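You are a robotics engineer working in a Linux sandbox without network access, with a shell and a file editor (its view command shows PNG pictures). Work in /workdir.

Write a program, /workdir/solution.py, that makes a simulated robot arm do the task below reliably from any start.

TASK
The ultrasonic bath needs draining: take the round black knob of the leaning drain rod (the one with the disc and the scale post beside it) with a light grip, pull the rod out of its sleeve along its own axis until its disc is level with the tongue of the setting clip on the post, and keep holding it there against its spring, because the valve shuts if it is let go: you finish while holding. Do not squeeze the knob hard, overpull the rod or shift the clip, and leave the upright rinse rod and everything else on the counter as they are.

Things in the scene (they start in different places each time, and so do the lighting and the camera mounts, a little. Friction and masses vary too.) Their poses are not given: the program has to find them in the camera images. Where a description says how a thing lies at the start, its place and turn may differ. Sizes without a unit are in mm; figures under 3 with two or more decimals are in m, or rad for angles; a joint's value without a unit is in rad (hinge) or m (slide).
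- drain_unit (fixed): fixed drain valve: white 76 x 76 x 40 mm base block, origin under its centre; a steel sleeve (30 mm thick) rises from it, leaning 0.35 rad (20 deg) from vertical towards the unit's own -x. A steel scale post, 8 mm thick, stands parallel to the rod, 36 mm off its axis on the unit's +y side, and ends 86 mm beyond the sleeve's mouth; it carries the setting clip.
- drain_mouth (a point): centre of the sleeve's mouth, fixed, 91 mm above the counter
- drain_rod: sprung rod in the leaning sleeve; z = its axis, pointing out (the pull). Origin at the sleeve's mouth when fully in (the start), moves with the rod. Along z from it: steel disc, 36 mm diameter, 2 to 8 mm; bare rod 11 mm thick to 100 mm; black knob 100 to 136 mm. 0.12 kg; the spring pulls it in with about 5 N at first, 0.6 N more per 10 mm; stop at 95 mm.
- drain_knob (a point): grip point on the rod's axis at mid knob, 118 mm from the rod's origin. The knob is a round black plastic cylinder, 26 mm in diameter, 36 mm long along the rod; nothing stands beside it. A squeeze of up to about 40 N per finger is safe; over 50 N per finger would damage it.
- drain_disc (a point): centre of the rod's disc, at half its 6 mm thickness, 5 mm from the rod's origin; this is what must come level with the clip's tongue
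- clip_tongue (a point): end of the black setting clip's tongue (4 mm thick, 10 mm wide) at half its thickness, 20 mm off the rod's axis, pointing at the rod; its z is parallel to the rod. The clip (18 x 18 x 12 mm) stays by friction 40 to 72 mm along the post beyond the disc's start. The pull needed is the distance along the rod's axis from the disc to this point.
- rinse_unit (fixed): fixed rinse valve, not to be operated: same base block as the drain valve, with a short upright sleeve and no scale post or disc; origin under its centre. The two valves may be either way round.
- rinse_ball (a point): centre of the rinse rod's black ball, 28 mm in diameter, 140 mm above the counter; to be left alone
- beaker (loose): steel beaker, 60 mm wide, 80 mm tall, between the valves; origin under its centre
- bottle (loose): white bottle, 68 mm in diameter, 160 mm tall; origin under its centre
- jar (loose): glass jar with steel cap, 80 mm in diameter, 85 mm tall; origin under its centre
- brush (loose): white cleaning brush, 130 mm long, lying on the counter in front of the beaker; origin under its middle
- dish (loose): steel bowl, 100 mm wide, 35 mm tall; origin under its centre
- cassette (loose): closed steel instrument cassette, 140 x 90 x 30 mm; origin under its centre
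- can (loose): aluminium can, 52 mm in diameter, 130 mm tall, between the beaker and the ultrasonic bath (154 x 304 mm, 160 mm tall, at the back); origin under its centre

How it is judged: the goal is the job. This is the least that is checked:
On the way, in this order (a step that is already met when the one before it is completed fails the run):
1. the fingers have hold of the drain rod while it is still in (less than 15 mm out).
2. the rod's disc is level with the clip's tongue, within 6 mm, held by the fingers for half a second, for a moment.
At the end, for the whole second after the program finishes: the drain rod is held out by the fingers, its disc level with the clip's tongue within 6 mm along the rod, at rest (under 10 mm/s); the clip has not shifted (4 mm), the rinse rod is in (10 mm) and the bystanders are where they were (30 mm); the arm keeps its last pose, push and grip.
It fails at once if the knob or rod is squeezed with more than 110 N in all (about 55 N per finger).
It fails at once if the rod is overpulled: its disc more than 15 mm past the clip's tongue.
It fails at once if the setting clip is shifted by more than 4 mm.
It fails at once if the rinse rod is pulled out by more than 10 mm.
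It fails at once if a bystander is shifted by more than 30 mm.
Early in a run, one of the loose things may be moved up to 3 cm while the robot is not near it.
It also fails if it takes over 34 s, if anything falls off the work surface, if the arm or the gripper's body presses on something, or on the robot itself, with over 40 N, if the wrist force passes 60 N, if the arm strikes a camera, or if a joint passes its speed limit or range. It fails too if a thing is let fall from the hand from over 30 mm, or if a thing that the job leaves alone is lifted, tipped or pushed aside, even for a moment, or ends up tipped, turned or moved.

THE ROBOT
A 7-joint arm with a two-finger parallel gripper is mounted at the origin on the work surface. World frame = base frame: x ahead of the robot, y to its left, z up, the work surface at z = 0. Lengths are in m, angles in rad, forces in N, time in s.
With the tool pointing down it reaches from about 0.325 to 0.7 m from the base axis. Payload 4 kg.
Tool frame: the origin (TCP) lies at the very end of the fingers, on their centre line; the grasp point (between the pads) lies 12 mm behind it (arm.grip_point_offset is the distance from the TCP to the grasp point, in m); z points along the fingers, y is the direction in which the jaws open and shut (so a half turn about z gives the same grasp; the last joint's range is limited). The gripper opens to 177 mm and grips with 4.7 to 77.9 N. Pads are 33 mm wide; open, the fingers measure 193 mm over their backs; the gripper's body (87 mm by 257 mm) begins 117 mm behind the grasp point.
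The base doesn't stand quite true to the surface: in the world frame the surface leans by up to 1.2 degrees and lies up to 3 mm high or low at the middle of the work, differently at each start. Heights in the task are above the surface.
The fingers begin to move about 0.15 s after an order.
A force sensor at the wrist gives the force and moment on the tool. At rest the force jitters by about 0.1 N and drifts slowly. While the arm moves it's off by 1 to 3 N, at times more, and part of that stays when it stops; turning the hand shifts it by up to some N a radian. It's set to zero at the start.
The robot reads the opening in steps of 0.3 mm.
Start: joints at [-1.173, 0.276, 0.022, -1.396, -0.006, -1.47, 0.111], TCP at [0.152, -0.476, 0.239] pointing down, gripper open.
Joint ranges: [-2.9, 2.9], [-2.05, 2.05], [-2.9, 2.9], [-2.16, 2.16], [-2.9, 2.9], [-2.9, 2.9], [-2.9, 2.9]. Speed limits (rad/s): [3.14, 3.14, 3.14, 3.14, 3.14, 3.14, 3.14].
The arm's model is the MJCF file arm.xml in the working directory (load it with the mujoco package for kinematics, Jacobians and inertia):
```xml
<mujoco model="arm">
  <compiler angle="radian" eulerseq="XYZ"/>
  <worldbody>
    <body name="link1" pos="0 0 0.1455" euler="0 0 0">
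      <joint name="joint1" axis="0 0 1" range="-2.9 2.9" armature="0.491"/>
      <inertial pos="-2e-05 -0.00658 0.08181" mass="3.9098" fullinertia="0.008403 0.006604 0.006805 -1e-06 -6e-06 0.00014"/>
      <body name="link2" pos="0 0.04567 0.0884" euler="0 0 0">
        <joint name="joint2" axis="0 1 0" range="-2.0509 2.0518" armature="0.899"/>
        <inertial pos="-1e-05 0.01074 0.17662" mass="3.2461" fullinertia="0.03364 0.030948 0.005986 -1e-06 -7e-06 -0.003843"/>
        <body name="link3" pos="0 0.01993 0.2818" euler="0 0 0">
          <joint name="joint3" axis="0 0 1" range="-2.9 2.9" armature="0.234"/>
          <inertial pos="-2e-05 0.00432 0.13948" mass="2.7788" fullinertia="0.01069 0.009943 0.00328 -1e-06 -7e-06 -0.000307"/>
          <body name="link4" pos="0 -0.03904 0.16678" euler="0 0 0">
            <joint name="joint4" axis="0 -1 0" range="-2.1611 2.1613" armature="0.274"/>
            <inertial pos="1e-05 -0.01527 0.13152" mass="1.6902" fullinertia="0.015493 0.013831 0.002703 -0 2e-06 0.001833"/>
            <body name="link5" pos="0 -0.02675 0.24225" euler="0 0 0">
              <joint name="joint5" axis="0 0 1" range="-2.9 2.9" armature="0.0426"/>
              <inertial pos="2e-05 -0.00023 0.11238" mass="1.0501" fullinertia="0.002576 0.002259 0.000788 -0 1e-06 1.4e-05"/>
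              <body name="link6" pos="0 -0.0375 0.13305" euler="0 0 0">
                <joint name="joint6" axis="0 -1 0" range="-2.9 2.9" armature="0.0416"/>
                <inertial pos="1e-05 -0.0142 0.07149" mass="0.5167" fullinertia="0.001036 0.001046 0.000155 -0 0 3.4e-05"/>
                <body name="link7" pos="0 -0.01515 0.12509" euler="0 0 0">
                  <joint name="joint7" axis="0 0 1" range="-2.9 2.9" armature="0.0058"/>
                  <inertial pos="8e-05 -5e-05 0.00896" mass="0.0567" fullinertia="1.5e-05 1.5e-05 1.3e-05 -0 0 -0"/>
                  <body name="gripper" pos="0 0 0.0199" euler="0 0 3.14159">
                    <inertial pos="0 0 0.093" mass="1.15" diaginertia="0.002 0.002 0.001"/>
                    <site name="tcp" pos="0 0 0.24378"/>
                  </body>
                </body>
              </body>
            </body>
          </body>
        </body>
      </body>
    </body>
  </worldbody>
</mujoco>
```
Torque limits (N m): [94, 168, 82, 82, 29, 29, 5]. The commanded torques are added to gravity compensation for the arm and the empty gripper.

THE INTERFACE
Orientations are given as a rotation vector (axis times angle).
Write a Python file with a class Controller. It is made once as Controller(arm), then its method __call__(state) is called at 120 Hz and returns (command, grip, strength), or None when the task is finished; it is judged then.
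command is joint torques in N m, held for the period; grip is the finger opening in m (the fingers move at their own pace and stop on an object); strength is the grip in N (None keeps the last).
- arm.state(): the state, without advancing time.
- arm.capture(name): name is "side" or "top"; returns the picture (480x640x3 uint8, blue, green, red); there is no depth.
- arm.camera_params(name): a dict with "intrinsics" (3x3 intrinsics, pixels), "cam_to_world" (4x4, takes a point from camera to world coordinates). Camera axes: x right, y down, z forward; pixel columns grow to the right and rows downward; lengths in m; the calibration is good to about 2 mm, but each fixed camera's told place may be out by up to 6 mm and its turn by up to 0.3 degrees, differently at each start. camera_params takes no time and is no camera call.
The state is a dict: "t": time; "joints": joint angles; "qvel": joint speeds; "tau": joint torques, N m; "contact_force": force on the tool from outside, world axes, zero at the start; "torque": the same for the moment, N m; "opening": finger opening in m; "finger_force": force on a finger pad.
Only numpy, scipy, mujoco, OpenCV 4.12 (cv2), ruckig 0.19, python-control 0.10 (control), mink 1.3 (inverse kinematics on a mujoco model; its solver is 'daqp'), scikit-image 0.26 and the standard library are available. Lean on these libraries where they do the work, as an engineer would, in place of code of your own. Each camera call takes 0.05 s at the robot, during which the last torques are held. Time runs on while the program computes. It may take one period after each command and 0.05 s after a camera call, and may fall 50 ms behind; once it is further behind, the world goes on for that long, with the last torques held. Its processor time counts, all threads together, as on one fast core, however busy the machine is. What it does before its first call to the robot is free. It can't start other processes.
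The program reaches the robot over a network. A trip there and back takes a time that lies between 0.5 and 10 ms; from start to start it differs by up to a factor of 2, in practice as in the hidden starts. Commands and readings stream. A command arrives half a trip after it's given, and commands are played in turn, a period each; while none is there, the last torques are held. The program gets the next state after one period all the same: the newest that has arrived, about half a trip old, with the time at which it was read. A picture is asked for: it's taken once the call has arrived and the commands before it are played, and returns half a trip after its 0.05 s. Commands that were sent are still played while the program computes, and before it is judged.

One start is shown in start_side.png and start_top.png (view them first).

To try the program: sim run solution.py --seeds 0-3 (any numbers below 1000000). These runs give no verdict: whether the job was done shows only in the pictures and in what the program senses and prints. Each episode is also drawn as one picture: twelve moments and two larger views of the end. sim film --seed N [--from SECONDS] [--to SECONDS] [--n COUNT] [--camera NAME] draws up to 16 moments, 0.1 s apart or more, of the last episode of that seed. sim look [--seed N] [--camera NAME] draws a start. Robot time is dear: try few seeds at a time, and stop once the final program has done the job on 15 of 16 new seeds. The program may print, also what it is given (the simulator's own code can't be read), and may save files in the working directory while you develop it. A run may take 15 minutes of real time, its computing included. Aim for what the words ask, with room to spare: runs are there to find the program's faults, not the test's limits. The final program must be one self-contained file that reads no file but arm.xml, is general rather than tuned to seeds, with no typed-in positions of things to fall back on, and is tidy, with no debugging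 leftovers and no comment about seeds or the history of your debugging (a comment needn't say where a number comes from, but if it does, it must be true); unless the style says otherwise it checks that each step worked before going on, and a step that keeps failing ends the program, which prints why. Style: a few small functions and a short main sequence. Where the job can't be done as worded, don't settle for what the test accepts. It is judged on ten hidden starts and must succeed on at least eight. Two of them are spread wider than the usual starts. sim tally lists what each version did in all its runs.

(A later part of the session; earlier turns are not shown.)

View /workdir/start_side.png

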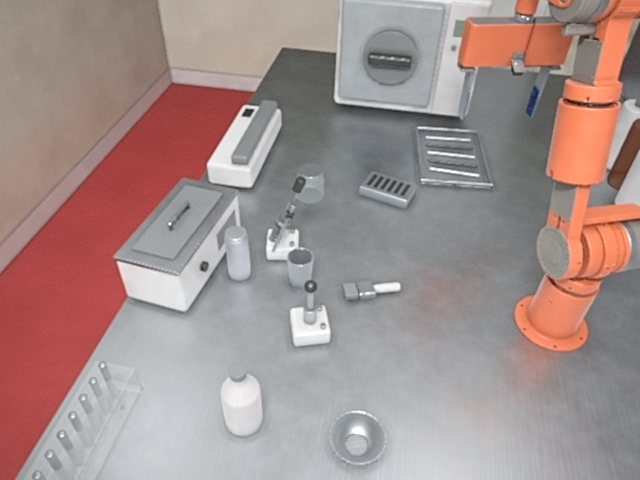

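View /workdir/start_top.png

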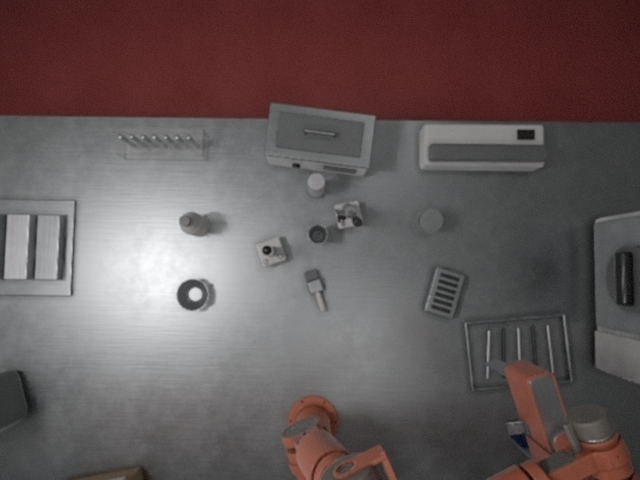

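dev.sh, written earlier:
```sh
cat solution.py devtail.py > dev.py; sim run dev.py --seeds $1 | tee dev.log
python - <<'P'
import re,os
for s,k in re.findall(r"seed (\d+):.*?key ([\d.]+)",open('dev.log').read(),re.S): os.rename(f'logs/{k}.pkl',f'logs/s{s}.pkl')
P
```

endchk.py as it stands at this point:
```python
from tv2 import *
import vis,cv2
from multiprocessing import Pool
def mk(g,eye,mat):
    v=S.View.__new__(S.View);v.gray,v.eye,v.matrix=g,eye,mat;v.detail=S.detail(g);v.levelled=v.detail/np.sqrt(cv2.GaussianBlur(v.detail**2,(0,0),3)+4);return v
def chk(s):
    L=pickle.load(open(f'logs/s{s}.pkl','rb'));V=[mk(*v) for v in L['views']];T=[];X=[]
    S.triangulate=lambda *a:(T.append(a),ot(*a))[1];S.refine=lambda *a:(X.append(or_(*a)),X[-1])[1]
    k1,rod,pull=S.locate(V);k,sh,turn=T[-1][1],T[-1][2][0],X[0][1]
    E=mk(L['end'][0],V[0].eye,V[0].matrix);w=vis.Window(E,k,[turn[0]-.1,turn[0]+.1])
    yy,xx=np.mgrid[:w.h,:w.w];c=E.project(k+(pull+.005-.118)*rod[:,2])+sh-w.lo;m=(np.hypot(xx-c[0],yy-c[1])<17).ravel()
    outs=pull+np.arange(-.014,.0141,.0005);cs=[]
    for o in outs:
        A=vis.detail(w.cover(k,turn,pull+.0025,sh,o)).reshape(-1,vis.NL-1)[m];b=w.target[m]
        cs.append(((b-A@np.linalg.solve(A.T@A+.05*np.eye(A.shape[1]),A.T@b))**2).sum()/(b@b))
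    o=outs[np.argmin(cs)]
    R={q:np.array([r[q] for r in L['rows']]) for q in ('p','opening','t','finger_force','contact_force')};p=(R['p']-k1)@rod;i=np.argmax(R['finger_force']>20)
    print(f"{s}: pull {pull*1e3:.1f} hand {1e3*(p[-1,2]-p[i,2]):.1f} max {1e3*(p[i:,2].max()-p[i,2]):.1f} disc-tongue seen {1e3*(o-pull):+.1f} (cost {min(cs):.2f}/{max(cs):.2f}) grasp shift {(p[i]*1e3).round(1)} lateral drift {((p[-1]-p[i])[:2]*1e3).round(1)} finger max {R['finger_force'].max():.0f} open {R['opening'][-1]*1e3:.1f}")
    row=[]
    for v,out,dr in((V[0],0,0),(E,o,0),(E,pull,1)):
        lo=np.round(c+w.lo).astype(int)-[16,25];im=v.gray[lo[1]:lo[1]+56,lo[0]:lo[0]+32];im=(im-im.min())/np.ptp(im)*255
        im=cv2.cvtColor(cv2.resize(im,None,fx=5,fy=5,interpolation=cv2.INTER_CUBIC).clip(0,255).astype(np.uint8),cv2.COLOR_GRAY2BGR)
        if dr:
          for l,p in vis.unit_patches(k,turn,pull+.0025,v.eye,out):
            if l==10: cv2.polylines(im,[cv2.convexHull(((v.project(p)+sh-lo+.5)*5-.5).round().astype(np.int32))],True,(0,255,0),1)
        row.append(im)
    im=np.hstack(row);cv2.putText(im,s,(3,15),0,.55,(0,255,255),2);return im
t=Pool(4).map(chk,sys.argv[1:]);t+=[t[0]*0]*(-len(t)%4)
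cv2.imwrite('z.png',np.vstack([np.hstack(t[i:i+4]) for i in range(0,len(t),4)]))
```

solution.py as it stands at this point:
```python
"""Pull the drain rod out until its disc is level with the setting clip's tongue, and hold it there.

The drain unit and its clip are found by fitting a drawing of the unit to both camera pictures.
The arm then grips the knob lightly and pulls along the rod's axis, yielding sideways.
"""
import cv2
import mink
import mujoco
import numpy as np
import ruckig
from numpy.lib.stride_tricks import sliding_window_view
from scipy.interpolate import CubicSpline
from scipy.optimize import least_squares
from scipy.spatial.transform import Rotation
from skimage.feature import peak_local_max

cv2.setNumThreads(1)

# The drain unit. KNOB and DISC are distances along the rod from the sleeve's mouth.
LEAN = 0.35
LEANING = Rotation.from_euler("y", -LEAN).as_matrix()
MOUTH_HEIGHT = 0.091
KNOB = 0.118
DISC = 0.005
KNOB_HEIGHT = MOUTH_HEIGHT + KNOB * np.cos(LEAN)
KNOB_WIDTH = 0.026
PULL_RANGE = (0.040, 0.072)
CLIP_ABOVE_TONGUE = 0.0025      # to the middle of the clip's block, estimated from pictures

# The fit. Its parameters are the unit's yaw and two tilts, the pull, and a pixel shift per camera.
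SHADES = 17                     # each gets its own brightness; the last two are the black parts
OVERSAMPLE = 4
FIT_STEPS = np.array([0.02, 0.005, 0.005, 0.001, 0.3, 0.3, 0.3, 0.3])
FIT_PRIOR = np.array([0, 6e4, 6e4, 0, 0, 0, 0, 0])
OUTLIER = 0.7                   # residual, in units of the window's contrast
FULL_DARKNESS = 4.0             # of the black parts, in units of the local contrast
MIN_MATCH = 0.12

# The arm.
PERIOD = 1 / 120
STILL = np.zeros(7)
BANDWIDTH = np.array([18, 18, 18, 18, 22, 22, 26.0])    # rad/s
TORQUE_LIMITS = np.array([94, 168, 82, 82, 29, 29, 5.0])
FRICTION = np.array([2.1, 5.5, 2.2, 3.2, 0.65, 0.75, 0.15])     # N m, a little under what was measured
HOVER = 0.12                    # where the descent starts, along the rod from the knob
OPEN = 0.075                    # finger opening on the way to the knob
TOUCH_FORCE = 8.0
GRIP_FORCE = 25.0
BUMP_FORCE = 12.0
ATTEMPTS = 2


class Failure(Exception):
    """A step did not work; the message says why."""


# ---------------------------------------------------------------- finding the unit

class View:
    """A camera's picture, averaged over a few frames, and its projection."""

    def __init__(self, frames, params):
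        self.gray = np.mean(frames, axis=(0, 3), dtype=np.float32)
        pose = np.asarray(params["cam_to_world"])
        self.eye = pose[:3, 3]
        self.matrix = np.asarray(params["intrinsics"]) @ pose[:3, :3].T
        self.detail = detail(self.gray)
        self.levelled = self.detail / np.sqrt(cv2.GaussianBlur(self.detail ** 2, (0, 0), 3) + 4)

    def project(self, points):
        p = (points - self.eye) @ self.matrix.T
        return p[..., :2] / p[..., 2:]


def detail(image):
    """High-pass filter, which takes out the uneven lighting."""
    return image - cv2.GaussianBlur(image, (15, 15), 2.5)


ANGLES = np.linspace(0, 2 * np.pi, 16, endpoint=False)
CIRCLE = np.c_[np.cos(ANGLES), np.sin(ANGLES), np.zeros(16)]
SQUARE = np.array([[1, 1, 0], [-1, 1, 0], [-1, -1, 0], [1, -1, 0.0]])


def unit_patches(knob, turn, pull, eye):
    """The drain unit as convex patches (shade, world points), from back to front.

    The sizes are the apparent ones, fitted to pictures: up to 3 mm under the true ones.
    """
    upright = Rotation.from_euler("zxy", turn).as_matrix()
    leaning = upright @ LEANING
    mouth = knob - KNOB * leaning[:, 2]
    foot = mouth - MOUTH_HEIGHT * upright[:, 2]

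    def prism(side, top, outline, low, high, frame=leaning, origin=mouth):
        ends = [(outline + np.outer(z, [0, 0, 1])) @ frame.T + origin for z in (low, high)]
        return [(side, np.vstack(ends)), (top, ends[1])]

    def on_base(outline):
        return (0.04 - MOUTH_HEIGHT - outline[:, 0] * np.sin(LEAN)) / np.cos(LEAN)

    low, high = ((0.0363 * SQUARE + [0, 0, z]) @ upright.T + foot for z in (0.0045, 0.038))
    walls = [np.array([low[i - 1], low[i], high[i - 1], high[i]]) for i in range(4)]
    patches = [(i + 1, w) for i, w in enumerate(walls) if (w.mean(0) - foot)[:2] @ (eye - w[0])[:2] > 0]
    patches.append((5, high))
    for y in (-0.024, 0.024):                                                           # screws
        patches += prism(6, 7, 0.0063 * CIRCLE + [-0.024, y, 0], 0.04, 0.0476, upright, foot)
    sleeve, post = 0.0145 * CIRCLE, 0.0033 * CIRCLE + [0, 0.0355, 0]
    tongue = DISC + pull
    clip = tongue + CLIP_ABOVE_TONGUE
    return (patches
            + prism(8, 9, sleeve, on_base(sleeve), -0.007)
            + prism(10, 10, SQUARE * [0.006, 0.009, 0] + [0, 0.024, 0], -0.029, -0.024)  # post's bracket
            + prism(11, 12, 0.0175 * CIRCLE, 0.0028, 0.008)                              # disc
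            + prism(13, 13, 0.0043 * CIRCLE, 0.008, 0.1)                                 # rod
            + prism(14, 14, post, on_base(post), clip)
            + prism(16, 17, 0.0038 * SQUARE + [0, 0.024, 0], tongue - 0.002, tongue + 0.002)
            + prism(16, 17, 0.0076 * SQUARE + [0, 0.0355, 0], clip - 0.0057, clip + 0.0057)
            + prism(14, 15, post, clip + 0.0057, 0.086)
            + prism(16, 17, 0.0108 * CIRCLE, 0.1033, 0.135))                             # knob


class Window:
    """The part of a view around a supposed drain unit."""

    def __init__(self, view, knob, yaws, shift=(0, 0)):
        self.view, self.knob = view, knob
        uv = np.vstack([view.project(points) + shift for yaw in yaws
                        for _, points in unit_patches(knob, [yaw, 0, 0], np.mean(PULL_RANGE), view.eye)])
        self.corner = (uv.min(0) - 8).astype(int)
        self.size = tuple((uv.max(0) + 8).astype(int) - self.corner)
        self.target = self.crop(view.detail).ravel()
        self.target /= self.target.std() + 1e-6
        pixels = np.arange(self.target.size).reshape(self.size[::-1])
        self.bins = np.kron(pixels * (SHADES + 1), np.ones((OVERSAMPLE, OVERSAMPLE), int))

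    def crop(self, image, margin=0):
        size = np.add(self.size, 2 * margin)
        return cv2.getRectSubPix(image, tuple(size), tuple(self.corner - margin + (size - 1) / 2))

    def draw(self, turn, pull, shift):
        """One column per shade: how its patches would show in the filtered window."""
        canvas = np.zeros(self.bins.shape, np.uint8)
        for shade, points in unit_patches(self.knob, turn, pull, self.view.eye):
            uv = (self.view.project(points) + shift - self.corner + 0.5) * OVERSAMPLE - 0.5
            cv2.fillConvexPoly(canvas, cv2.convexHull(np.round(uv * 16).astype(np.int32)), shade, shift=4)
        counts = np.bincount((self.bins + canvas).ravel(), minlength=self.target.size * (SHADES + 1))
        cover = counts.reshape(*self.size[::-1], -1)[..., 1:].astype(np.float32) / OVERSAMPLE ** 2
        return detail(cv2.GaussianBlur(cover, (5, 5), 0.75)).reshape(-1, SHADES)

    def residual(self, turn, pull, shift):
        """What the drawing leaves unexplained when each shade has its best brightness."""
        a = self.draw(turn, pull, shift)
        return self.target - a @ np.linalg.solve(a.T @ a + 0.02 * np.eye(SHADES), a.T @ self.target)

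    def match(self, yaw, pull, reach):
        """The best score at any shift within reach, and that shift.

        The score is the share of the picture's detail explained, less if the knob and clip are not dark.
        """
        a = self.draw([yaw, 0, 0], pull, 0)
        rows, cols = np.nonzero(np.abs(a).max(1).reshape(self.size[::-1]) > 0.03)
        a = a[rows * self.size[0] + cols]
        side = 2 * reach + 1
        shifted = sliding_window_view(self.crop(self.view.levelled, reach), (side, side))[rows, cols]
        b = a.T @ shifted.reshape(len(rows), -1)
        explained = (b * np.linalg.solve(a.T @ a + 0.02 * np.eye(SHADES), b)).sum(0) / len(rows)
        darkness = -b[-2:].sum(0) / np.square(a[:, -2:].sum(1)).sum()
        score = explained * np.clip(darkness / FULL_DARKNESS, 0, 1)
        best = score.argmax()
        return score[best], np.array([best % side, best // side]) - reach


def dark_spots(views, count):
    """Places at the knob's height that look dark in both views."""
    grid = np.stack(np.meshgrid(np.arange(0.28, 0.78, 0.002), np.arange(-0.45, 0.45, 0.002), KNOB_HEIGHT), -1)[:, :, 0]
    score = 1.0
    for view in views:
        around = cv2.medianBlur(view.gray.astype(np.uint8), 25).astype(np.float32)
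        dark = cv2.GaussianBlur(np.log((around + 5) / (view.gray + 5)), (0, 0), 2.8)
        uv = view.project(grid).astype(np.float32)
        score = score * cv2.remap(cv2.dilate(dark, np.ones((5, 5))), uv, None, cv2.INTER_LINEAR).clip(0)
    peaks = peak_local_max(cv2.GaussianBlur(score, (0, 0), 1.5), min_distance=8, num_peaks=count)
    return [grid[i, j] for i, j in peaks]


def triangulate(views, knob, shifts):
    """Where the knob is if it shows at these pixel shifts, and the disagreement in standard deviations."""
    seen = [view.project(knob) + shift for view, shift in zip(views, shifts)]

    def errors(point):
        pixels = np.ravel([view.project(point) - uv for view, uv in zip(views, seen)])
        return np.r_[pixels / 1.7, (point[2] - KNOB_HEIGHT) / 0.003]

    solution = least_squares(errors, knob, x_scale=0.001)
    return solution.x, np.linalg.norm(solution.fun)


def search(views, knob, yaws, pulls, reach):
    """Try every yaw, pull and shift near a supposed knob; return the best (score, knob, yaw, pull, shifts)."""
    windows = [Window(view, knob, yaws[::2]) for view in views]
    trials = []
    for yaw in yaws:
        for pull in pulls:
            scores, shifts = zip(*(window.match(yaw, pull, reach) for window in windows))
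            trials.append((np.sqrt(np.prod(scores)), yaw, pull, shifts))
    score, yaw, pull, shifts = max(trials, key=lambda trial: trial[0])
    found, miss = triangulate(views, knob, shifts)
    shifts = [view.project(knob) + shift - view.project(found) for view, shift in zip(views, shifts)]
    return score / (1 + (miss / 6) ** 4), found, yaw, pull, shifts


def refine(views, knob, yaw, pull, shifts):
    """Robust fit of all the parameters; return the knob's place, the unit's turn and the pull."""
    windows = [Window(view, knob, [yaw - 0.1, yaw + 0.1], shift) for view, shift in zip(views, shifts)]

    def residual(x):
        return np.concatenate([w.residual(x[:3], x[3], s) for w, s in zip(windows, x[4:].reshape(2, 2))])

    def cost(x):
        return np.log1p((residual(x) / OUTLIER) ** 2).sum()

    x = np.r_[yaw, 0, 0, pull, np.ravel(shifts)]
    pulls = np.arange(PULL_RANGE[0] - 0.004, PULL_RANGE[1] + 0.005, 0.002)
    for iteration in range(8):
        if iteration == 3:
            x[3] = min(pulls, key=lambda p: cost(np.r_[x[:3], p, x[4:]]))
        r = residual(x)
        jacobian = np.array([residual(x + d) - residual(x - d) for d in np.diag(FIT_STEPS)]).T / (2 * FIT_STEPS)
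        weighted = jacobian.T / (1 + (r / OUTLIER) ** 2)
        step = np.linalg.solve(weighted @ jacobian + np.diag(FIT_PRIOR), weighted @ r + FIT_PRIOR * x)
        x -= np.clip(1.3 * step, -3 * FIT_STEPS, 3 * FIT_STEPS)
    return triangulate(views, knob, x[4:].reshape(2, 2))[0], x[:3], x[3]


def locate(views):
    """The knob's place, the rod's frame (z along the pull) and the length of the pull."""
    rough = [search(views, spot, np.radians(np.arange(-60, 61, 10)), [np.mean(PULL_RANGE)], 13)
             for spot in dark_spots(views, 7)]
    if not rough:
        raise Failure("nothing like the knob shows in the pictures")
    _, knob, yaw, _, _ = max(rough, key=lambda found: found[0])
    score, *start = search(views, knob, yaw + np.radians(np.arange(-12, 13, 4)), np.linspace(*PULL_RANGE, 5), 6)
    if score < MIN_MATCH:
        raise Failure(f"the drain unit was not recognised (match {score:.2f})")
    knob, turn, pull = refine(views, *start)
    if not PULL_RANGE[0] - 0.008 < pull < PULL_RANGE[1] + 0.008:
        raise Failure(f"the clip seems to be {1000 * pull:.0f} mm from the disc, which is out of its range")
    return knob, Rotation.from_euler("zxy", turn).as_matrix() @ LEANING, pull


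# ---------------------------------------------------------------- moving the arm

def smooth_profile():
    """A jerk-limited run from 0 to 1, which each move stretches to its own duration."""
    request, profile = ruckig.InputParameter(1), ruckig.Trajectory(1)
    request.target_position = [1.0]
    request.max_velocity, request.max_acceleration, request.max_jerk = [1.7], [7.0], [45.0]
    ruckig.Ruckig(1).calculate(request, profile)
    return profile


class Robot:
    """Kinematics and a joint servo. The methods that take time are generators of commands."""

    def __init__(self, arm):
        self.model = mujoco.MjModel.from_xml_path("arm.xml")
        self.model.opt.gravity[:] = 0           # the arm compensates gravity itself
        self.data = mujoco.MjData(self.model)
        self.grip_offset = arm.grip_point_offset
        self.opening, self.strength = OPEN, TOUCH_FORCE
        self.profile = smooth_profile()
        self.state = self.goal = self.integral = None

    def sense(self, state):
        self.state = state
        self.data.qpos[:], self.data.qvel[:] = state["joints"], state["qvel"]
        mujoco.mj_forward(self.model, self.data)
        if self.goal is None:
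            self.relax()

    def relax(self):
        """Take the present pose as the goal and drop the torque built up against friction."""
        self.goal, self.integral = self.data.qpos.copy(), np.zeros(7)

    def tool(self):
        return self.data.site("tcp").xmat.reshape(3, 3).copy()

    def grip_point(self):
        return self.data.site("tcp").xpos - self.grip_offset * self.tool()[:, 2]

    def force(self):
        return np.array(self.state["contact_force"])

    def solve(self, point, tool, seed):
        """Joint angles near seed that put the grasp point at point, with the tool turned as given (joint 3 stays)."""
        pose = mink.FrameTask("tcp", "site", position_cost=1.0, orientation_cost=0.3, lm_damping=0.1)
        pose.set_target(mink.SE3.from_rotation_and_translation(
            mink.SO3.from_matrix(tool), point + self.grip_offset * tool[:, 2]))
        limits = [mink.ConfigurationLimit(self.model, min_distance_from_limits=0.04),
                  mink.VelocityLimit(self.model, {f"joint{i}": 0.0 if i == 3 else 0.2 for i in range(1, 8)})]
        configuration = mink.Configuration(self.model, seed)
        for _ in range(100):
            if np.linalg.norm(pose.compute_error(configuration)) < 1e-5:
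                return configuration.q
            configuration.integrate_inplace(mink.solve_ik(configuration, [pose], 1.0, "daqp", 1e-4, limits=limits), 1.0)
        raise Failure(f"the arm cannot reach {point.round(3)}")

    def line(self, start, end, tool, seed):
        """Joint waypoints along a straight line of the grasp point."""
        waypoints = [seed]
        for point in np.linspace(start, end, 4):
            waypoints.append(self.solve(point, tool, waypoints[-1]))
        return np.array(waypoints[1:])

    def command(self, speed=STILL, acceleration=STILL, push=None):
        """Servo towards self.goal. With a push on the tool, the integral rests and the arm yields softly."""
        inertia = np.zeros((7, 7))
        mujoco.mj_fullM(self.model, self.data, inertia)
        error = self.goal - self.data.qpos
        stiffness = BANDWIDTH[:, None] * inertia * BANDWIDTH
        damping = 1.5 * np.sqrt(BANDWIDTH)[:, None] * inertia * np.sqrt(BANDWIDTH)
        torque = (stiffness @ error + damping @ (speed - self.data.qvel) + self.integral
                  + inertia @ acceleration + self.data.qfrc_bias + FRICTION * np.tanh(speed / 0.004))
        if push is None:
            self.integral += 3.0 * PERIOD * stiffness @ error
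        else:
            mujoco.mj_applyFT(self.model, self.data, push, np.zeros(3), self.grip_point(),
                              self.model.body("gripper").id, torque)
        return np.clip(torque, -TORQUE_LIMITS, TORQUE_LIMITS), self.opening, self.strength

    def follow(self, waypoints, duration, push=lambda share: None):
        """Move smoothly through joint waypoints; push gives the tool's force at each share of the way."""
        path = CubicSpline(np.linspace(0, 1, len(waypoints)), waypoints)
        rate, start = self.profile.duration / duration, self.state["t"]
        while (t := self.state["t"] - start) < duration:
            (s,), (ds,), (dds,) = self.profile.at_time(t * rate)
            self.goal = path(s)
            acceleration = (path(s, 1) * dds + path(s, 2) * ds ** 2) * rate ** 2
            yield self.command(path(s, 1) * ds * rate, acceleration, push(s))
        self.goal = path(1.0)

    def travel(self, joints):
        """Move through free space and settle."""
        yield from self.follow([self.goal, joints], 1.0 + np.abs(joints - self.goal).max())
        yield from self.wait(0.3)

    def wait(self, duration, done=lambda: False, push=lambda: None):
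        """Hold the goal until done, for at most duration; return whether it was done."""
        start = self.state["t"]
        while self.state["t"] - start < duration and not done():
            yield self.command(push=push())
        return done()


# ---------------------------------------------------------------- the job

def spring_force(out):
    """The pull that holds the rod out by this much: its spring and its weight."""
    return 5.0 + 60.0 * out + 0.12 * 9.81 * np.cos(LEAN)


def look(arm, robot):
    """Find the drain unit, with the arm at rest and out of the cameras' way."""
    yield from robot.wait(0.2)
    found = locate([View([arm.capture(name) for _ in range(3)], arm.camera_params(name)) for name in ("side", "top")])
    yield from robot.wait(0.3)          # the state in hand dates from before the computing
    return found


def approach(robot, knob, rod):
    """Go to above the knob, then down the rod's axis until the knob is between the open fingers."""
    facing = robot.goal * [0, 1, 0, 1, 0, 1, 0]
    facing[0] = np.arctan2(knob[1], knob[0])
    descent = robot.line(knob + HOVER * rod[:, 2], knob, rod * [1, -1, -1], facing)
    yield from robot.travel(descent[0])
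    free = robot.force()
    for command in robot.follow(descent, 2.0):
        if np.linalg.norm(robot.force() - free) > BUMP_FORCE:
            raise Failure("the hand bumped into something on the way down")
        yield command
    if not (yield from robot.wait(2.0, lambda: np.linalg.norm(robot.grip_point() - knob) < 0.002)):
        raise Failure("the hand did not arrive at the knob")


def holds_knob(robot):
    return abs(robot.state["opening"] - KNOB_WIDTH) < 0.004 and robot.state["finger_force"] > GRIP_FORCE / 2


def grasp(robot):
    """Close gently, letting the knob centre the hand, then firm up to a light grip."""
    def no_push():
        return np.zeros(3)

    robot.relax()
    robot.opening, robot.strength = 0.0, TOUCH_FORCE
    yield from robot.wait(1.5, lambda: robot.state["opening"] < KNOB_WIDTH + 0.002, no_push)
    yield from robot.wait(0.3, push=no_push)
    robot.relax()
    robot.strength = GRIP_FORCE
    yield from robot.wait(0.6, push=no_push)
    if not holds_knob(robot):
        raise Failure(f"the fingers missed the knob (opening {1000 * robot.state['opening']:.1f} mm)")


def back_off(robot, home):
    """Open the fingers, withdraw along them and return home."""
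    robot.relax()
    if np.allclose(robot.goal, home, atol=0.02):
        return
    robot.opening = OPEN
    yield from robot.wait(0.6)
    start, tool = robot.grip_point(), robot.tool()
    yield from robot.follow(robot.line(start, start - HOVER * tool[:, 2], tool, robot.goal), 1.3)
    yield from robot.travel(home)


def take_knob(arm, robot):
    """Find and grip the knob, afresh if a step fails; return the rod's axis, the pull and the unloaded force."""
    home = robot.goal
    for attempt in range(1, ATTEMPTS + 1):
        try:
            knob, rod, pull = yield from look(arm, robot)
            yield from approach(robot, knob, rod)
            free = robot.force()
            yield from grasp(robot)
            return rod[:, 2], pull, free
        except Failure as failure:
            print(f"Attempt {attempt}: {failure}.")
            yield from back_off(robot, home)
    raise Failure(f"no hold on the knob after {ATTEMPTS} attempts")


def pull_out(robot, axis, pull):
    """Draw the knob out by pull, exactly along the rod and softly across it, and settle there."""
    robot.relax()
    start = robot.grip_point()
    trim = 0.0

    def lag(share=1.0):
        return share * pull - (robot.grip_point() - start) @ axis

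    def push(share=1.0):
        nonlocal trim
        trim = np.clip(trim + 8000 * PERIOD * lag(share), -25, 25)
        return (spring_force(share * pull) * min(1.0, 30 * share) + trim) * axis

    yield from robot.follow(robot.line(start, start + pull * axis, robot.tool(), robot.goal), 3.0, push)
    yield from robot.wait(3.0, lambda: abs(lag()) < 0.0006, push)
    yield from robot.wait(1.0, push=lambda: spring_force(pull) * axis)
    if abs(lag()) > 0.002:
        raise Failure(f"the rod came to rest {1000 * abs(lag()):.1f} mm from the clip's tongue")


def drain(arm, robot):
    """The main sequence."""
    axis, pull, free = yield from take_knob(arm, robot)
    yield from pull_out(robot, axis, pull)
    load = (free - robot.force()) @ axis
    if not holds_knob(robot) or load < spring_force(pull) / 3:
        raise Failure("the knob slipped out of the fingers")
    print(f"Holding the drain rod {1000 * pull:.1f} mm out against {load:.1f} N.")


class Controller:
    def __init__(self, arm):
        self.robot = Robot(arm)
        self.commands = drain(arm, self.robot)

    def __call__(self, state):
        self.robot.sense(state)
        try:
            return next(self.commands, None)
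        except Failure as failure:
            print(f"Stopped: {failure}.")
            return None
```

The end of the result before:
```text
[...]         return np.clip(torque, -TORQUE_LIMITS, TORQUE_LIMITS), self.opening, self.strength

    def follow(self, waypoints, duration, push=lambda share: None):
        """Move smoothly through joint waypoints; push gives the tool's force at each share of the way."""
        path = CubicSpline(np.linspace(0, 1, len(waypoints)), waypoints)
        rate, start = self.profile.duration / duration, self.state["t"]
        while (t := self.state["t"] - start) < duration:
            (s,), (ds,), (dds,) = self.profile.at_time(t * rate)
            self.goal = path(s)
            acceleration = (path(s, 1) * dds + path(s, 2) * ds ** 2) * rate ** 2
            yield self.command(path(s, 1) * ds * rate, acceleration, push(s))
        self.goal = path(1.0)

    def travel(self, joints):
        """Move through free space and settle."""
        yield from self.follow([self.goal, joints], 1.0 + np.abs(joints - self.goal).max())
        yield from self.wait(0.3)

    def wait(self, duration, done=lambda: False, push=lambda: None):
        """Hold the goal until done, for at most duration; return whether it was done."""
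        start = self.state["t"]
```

```bash
cd /workdir; python - <<'E'
s=open('solution.py').read()
s=s.replace("# the state in hand dates from before the computing","# get a fresh state: time ran on during the fit")
s=s.replace("    def solve(self, point, tool, seed):","    def solve(self, point, tool, guess):").replace("Joint angles near seed that","Joint angles near guess that").replace("self.model, seed)","self.model, guess)").replace("tool, seed):","tool, guess):").replace("[seed]","[guess]")
s=s.replace('''            configuration.integrate_inplace(mink.solve_ik(configuration, [pose], 1.0, "daqp", 1e-4, limits=limits), 1.0)''','''            step = mink.solve_ik(configuration, [pose], 1.0, "daqp", 1e-4, limits=limits)
            configuration.integrate_inplace(step, 1.0)''')
open('solution.py','w').write(s)
E
grep -n seed solution.py; bash dev.sh 1000-1007 | grep -v -e drawn -e key -e printed; python endchk.py $(seq 1000 1007) | sort
```

View /workdir/z.png

```text
seed 1000: ran (15.35 s, 1.72 s of it while the program computed)
  peaks (forces smoothed over 0.04 s; joint_speed as a share of its limit): {'wrist_N': 11.79, 'joint_speed': 0.3}
    Holding the drain rod 65.9 mm out against 10.3 N.
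seed 1001: ran (14.87 s, 1.58 s of it while the program computed)
  peaks (forces smoothed over 0.04 s; joint_speed as a share of its limit): {'wrist_N': 10.46, 'joint_speed': 0.3}
    Holding the drain rod 45.3 mm out against 8.8 N.
seed 1002: ran (13.75 s, 2.14 s of it while the program computed)
  peaks (forces smoothed over 0.04 s; joint_speed as a share of its limit): {'wrist_N': 11.25, 'joint_speed': 0.29}
    Holding the drain rod 51.3 mm out against 9.7 N.
seed 1003: ran (13.57 s, 1.53 s of it while the program computed)
  peaks (forces smoothed over 0.04 s; joint_speed as a share of its limit): {'wrist_N': 11.39, 'joint_speed': 0.33}
    Holding the drain rod 61.9 mm out against 10.1 N.
seed 1004: ran (14.55 s, 2.09 s of it while the program computed)
  peaks (forces smoothed over 0.04 s; joint_speed as a share of its limit): {'wrist_N': 12.03, 'joint_speed': 0.36}
    Holding the drain rod 64.4 mm out against 10.2 N.
seed 1005: ran (15.98 s, 1.7 s of it while the program computed)
  peaks (forces smoothed over 0.04 s; joint_speed as a share of its limit): {'wrist_N': 10.97, 'joint_speed': 0.36}
    Holding the drain rod 48.5 mm out against 9.5 N.
seed 1006: ran (14.48 s, 1.48 s of it while the program computed)
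  peaks (forces smoothed over 0.04 s; joint_speed as a share of its limit): {'wrist_N': 11.5, 'joint_speed': 0.26}
    Holding the drain rod 54.5 mm out against 9.7 N.
seed 1007: ran (13.49 s, 1.64 s of it while the program computed)
  peaks (forces smoothed over 0.04 s; joint_speed as a share of its limit): {'wrist_N': 10.46, 'joint_speed': 0.32}
    Holding the drain rod 40.4 mm out against 8.8 N.
8 run
1000: pull 65.9 hand 65.4 max 65.4 disc-tongue seen +5.5 (cost 0.44/0.51) grasp shift [-0.  -1.9  0.1] lateral drift [-0.2  0. ] finger max 25 open 25.7
1001: pull 45.3 hand 44.8 max 44.8 disc-tongue seen +0.0 (cost 0.43/0.54) grasp shift [ 0.2  3.3 -0.1] lateral drift [0.  0.1] finger max 25 open 25.7
1002: pull 51.3 hand 50.8 max 50.8 disc-tongue seen +4.0 (cost 0.54/0.57) grasp shift [ 0.2  2.4 -0.2] lateral drift [0.2 0. ] finger max 25 open 25.3
1003: pull 61.9 hand 61.5 max 61.5 disc-tongue seen +3.5 (cost 0.35/0.50) grasp shift [ 0.2 -1.2 -0. ] lateral drift [ 0.2 -0.1] finger max 25 open 25.7
1004: pull 64.4 hand 63.9 max 63.9 disc-tongue seen +0.0 (cost 0.22/0.84) grasp shift [-0.3  6.9  0.5] lateral drift [-0.  -0.2] finger max 25 open 25.7
1005: pull 48.5 hand 47.9 max 47.9 disc-tongue seen +8.5 (cost 0.68/0.81) grasp shift [0.1 0.7 0. ] lateral drift [0.2 0. ] finger max 25 open 25.7
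1006: pull 54.5 hand 53.9 max 54.0 disc-tongue seen +4.5 (cost 0.63/0.67) grasp shift [ 0.2 -2.6  0.3] lateral drift [-0.2 -0.4] finger max 25 open 25.7
1007: pull 40.4 hand 39.9 max 39.9 disc-tongue seen +1.5 (cost 0.42/0.43) grasp shift [-0.4  4.9  0.1] lateral drift [-0.1  0. ] finger max 25 open 25.7
```

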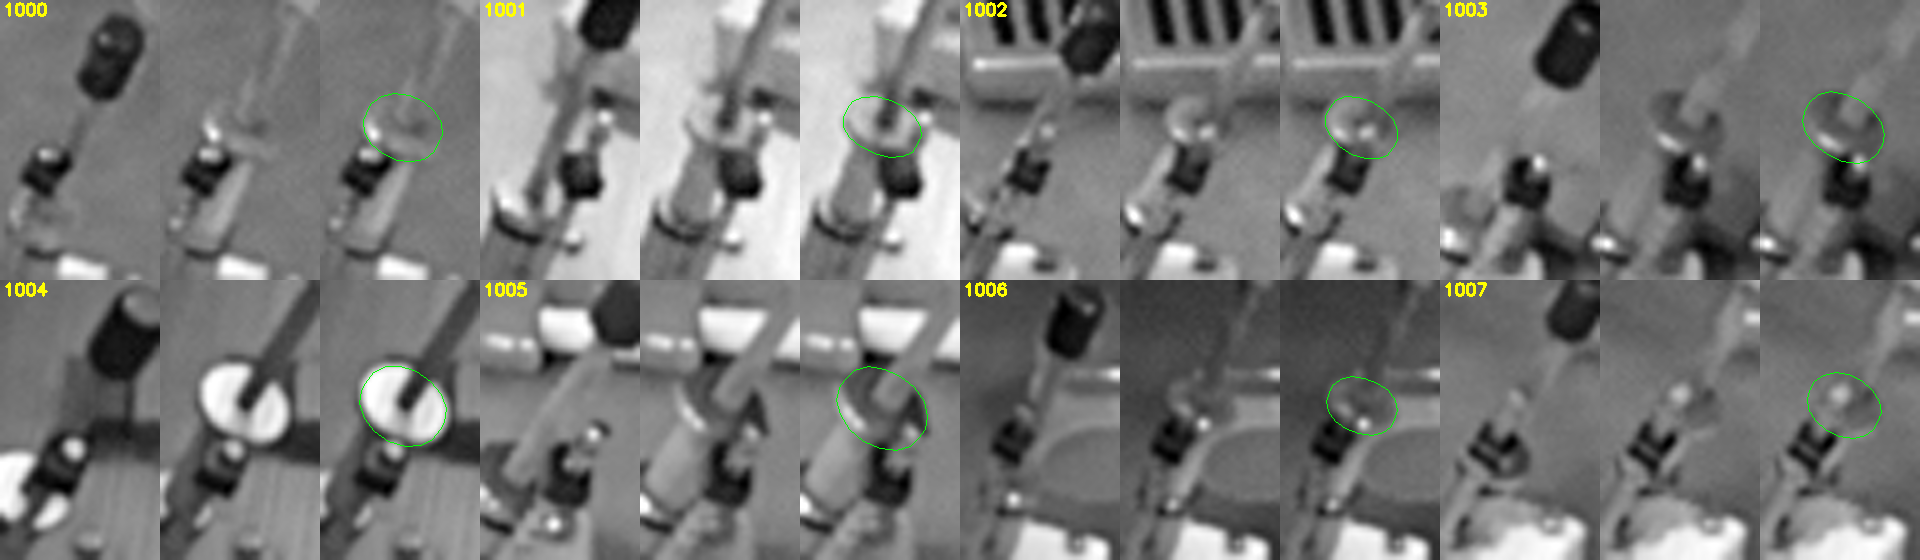

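```bash
cd /workdir; bash dev.sh 1008-1015 | grep -v -e drawn -e key -e printed; python endchk.py $(seq 1008 1015) | sort; python - <<'E'
import cv2,glob,numpy as np
t=[cv2.imread(sorted(glob.glob(f'pics/film_*_{s}.png'))[-1])[675:,600:][20:440,60:540] for s in range(1000,1016)]
cv2.imwrite('c.png',np.vstack([np.hstack(t[i:i+4]) for i in range(0,16,4)]))
E
```

View /workdir/z.png

View /workdir/c.png

```text
seed 1008: ran (14.98 s, 1.81 s of it while the program computed)
  peaks (forces smoothed over 0.04 s; joint_speed as a share of its limit): {'wrist_N': 10.74, 'joint_speed': 0.28}
    Holding the drain rod 52.2 mm out against 8.8 N.
seed 1009: ran (15.54 s, 1.57 s of it while the program computed)
  peaks (forces smoothed over 0.04 s; joint_speed as a share of its limit): {'wrist_N': 10.68, 'joint_speed': 0.35}
    Holding the drain rod 43.4 mm out against 9.2 N.
seed 1010: ran (14.46 s, 1.61 s of it while the program computed)
  peaks (forces smoothed over 0.04 s; joint_speed as a share of its limit): {'wrist_N': 11.01, 'joint_speed': 0.27}
    Holding the drain rod 58.9 mm out against 9.2 N.
seed 1011: ran (15.38 s, 1.8 s of it while the program computed)
  peaks (forces smoothed over 0.04 s; joint_speed as a share of its limit): {'wrist_N': 11.5, 'joint_speed': 0.32}
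    Holding the drain rod 55.0 mm out against 9.3 N.
seed 1012: ran (14.26 s, 1.87 s of it while the program computed)
  peaks (forces smoothed over 0.04 s; joint_speed as a share of its limit): {'wrist_N': 11.49, 'joint_speed': 0.35}
    Holding the drain rod 62.5 mm out against 9.6 N.
seed 1013: ran (13.69 s, 1.72 s of it while the program computed)
  peaks (forces smoothed over 0.04 s; joint_speed as a share of its limit): {'wrist_N': 11.56, 'joint_speed': 0.33}
    Holding the drain rod 57.7 mm out against 9.8 N.
seed 1014: ran (14.43 s, 1.55 s of it while the program computed)
  peaks (forces smoothed over 0.04 s; joint_speed as a share of its limit): {'wrist_N': 11.07, 'joint_speed': 0.27}
    Holding the drain rod 57.4 mm out against 9.2 N.
seed 1015: ran (13.13 s, 1.57 s of it while the program computed)
  peaks (forces smoothed over 0.04 s; joint_speed as a share of its limit): {'wrist_N': 11.21, 'joint_speed': 0.28}
    Holding the drain rod 49.4 mm out against 8.9 N.
8 run
1008: pull 52.2 hand 51.7 max 51.7 disc-tongue seen -1.5 (cost 0.42/0.56) grasp shift [-0.2  3.6 -0. ] lateral drift [-0.3 -0. ] finger max 25 open 25.7
1009: pull 43.4 hand 42.8 max 42.8 disc-tongue seen -1.5 (cost 0.42/0.57) grasp shift [0.  1.1 0. ] lateral drift [-0.1 -0.1] finger max 25 open 25.7
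1010: pull 58.9 hand 58.4 max 58.4 disc-tongue seen -1.0 (cost 0.28/0.46) grasp shift [-0.1 -2.7  0.5] lateral drift [-0.1  0. ] finger max 25 open 25.7
1011: pull 55.0 hand 54.4 max 54.4 disc-tongue seen +0.5 (cost 0.41/0.59) grasp shift [ 0.  -1.8 -0. ] lateral drift [ 0.  -0.1] finger max 25 open 25.7
1012: pull 62.5 hand 62.0 max 62.1 disc-tongue seen -0.5 (cost 0.54/0.73) grasp shift [0.2 0.8 0.1] lateral drift [0.1 0.3] finger max 25 open 25.7
1013: pull 57.7 hand 57.3 max 57.3 disc-tongue seen +5.5 (cost 0.36/0.41) grasp shift [ 0.  -3.7  0. ] lateral drift [-0.  -0.4] finger max 25 open 25.7
1014: pull 57.4 hand 56.8 max 56.8 disc-tongue seen +2.5 (cost 0.38/0.47) grasp shift [-0.2 -0.4  0.3] lateral drift [-0.1  0. ] finger max 25 open 25.3
1015: pull 49.4 hand 48.8 max 48.9 disc-tongue seen +5.5 (cost 0.80/0.82) grasp shift [ 0.1 -6.5  0.3] lateral drift [-0.3 -0.4] finger max 25 open 25.7
```

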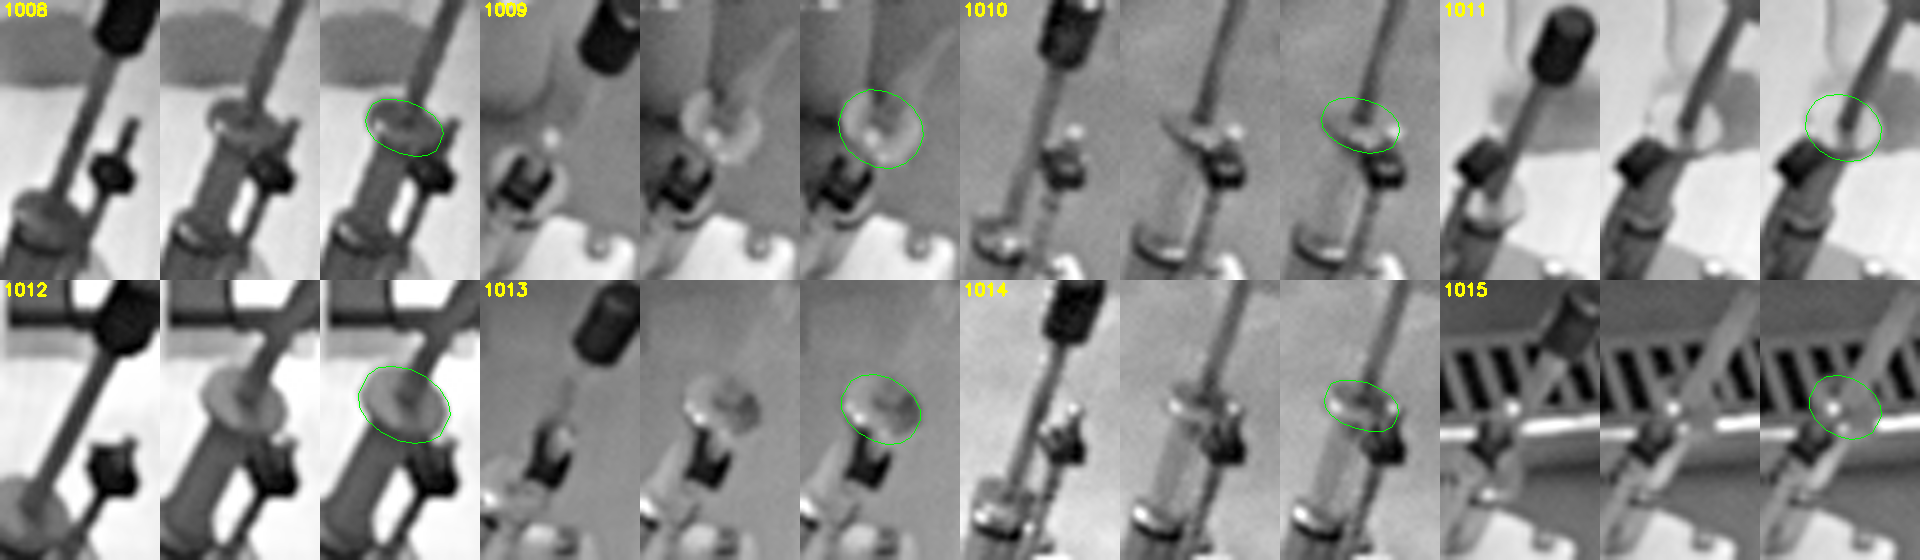

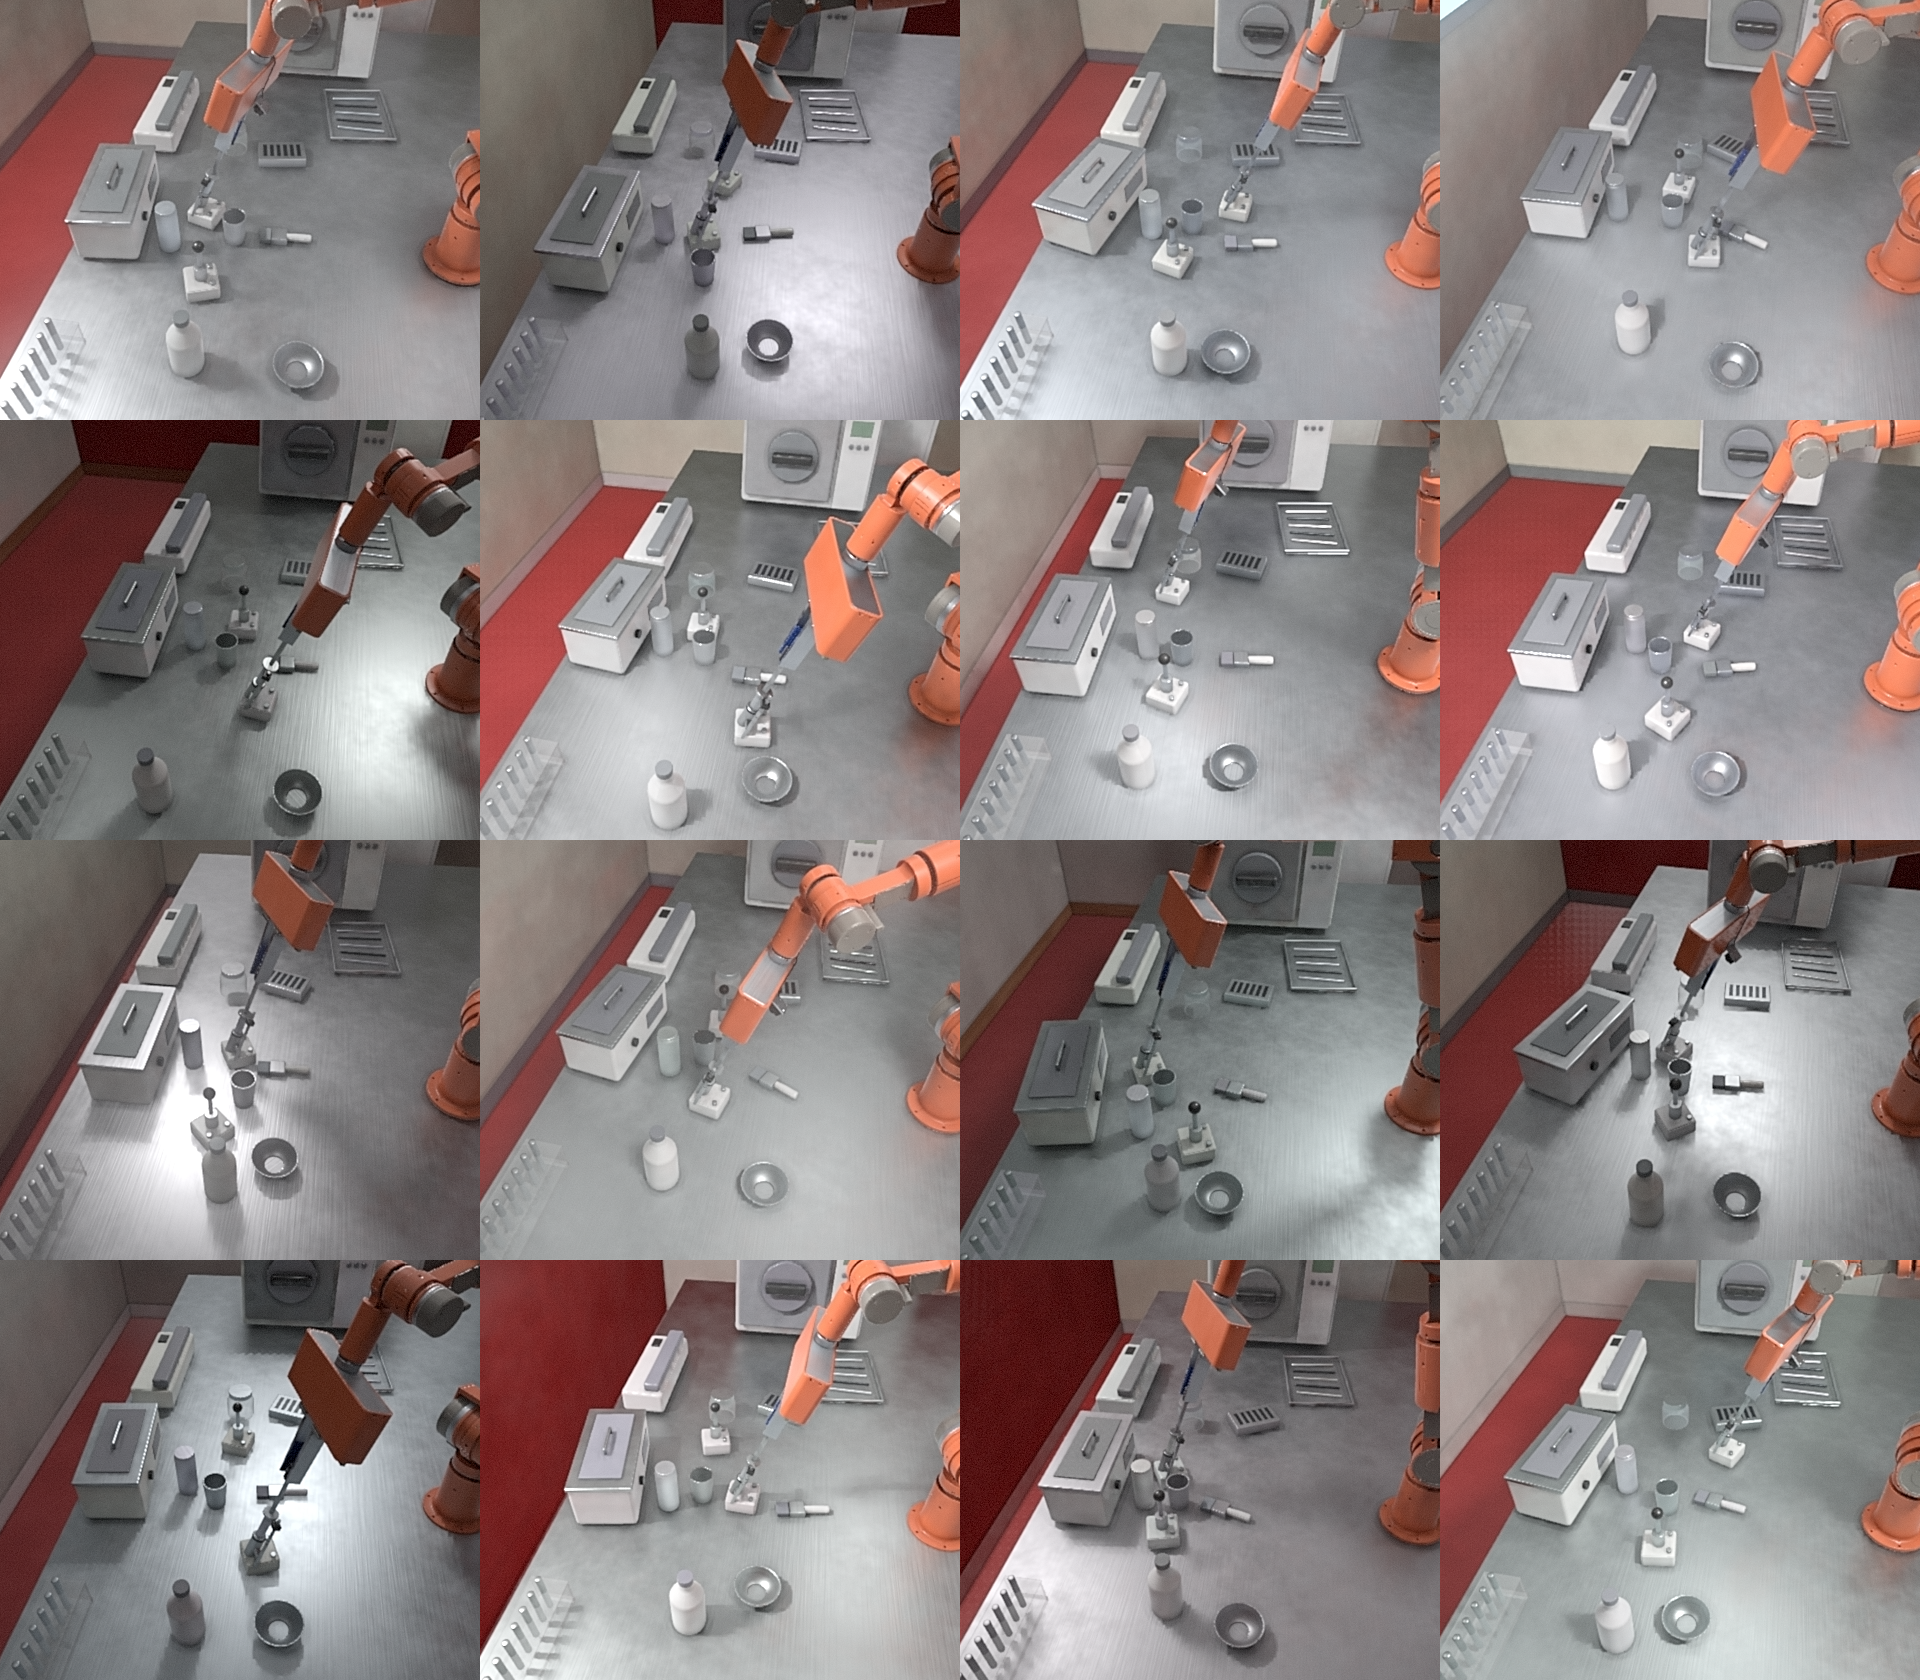

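```bash
cd /workdir; sed -i 's/fitted to pictures: up to 3 mm under the true ones\./fitted to pictures; most are a few mm under the true ones./' solution.py
cat > amb.py <<'E'
exec(open('endchk.py').read().split('def chk')[0])
ps=np.arange(.034,.078,.001)
def f(s):
    L=pickle.load(open(f'logs/s{s}.pkl','rb'));V=[mk(*v) for v in L['views']];T=[];X=[];Z=[]
    S.triangulate=lambda *a:(T.append(a),ot(*a))[1];S.refine=lambda *a:(X.append(or_(*a)),X[-1])[1];S.search=lambda *a:(Z.append(os_(*a)),Z[-1])[1]
    k1,rod,pull=S.locate(V);k,sh,turn=T[-1][1],T[-1][2],X[0][1]
    c=np.array([[np.log1p((w.residual(turn,p,h)/.7)**2).sum() for p in ps] for v,h in zip(V,sh) for w in [S.Window(v,k,[turn[0]-.1,turn[0]+.1],h)]]);t=c.sum(0)
    return f"{s} match {Z[-1][0]:.2f} pull {pull*1e3:.1f} side/top {ps[c.argmin(1)]*1e3} margin {t[abs(ps-pull)>.005].min()-t.min():.0f} knob {k1}"
print('\n'.join(Pool(4).map(f,range(1000,1016))))
E
python amb.py; sim run solution.py --seeds 2000; sim tally | tail -30; mkdir -p dev; mv *.log *.pkl *.sh c.png z.png m_*.png fit?.png data logs dev/; for f in *.py; do [ $f = solution.py ] || mv $f dev/; done; ls
```

```text
1000 match 0.40 pull 65.9 side/top [65. 72.] margin 43 knob [ 0.585 -0.048  0.202]
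1001 match 0.33 pull 45.3 side/top [45. 45.] margin 146 knob [ 0.53  -0.007  0.201]
1002 match 0.32 pull 51.3 side/top [51. 52.] margin 75 knob [ 0.427 -0.111  0.2  ]
1003 match 0.55 pull 61.9 side/top [62. 61.] margin 157 knob [0.432 0.055 0.202]
1004 match 0.36 pull 64.4 side/top [64. 67.] margin 102 knob [0.429 0.135 0.201]
1005 match 0.38 pull 48.5 side/top [49. 52.] margin 96 knob [0.388 0.178 0.2  ]
1006 match 0.45 pull 54.5 side/top [54. 54.] margin 58 knob [ 0.592 -0.209  0.201]
1007 match 0.38 pull 40.4 side/top [40. 41.] margin 43 knob [ 0.456 -0.076  0.202]
1008 match 0.43 pull 52.2 side/top [52. 52.] margin 156 knob [ 0.508 -0.072  0.204]
1009 match 0.48 pull 43.4 side/top [43. 46.] margin 134 knob [0.504 0.115 0.201]
1010 match 0.26 pull 58.9 side/top [59. 59.] margin 116 knob [ 0.628 -0.057  0.201]
1011 match 0.32 pull 55.0 side/top [56. 51.] margin 63 knob [ 0.546 -0.06   0.201]
1012 match 0.45 pull 62.5 side/top [62. 61.] margin 190 knob [0.424 0.189 0.202]
1013 match 0.42 pull 57.7 side/top [58. 59.] margin 76 knob [0.446 0.006 0.201]
1014 match 0.42 pull 57.4 side/top [58. 54.] margin 107 knob [ 0.58  -0.094  0.202]
1015 match 0.33 pull 49.4 side/top [49. 49.] margin 54 knob [ 0.387 -0.161  0.201]
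seed 2000: ran (15.92 s, 2.25 s of it while the program computed)
  peaks (forces smoothed over 0.04 s; joint_speed as a share of its limit): {'wrist_N': 10.19, 'joint_speed': 0.3}
  printed:
    Holding the drain rod 39.9 mm out against 7.9 N.
seed 2000 drawn, picture: /workdir/pics/film_81_2000.png
1 run
version 1, grab.py: 4 runs, on seeds 0-3; peak wrist force 2 N, highest fall 0 mm, largest shift of a thing to be left alone 0 mm
version 2, grab.py: 46 runs, on seeds 4-49; peak wrist force 2 N, highest fall 0 mm, largest shift of a thing to be left alone 0 mm
version 3, dev.py: 2 runs, on seeds 0-1; peak wrist force 14 N, highest fall 0 mm, largest shift of a thing to be left alone 0 mm
version 4, dev.py: 2 runs, on seeds 0-1; peak wrist force 18 N, highest fall 0 mm, largest shift of a thing to be left alone 0 mm
version 5, dev.py: 2 runs, on seeds 1-2; peak wrist force 12 N, highest fall 0 mm, largest shift of a thing to be left alone 0 mm
version 6, dev.py: 6 runs, on seeds 3-8; peak wrist force 12 N, highest fall 0 mm, largest shift of a thing to be left alone 0 mm
version 7, fault.py: 2 runs, on seeds 9-10; peak wrist force 12 N, highest fall 0 mm, largest shift of a thing to be left alone 0 mm
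version 8, dev.py: 16 runs, on seeds 1000-1015; peak wrist force 12 N, highest fall 0 mm, largest shift of a thing to be left alone 0 mm
version 9, solution.py as it stands: 1 runs, on seeds 2000; peak wrist force 10 N, highest fall 0 mm, largest shift of a thing to be left alone 0 mm
arm.xml
dev
pics
solution.py
start_side.png
start_top.png
```

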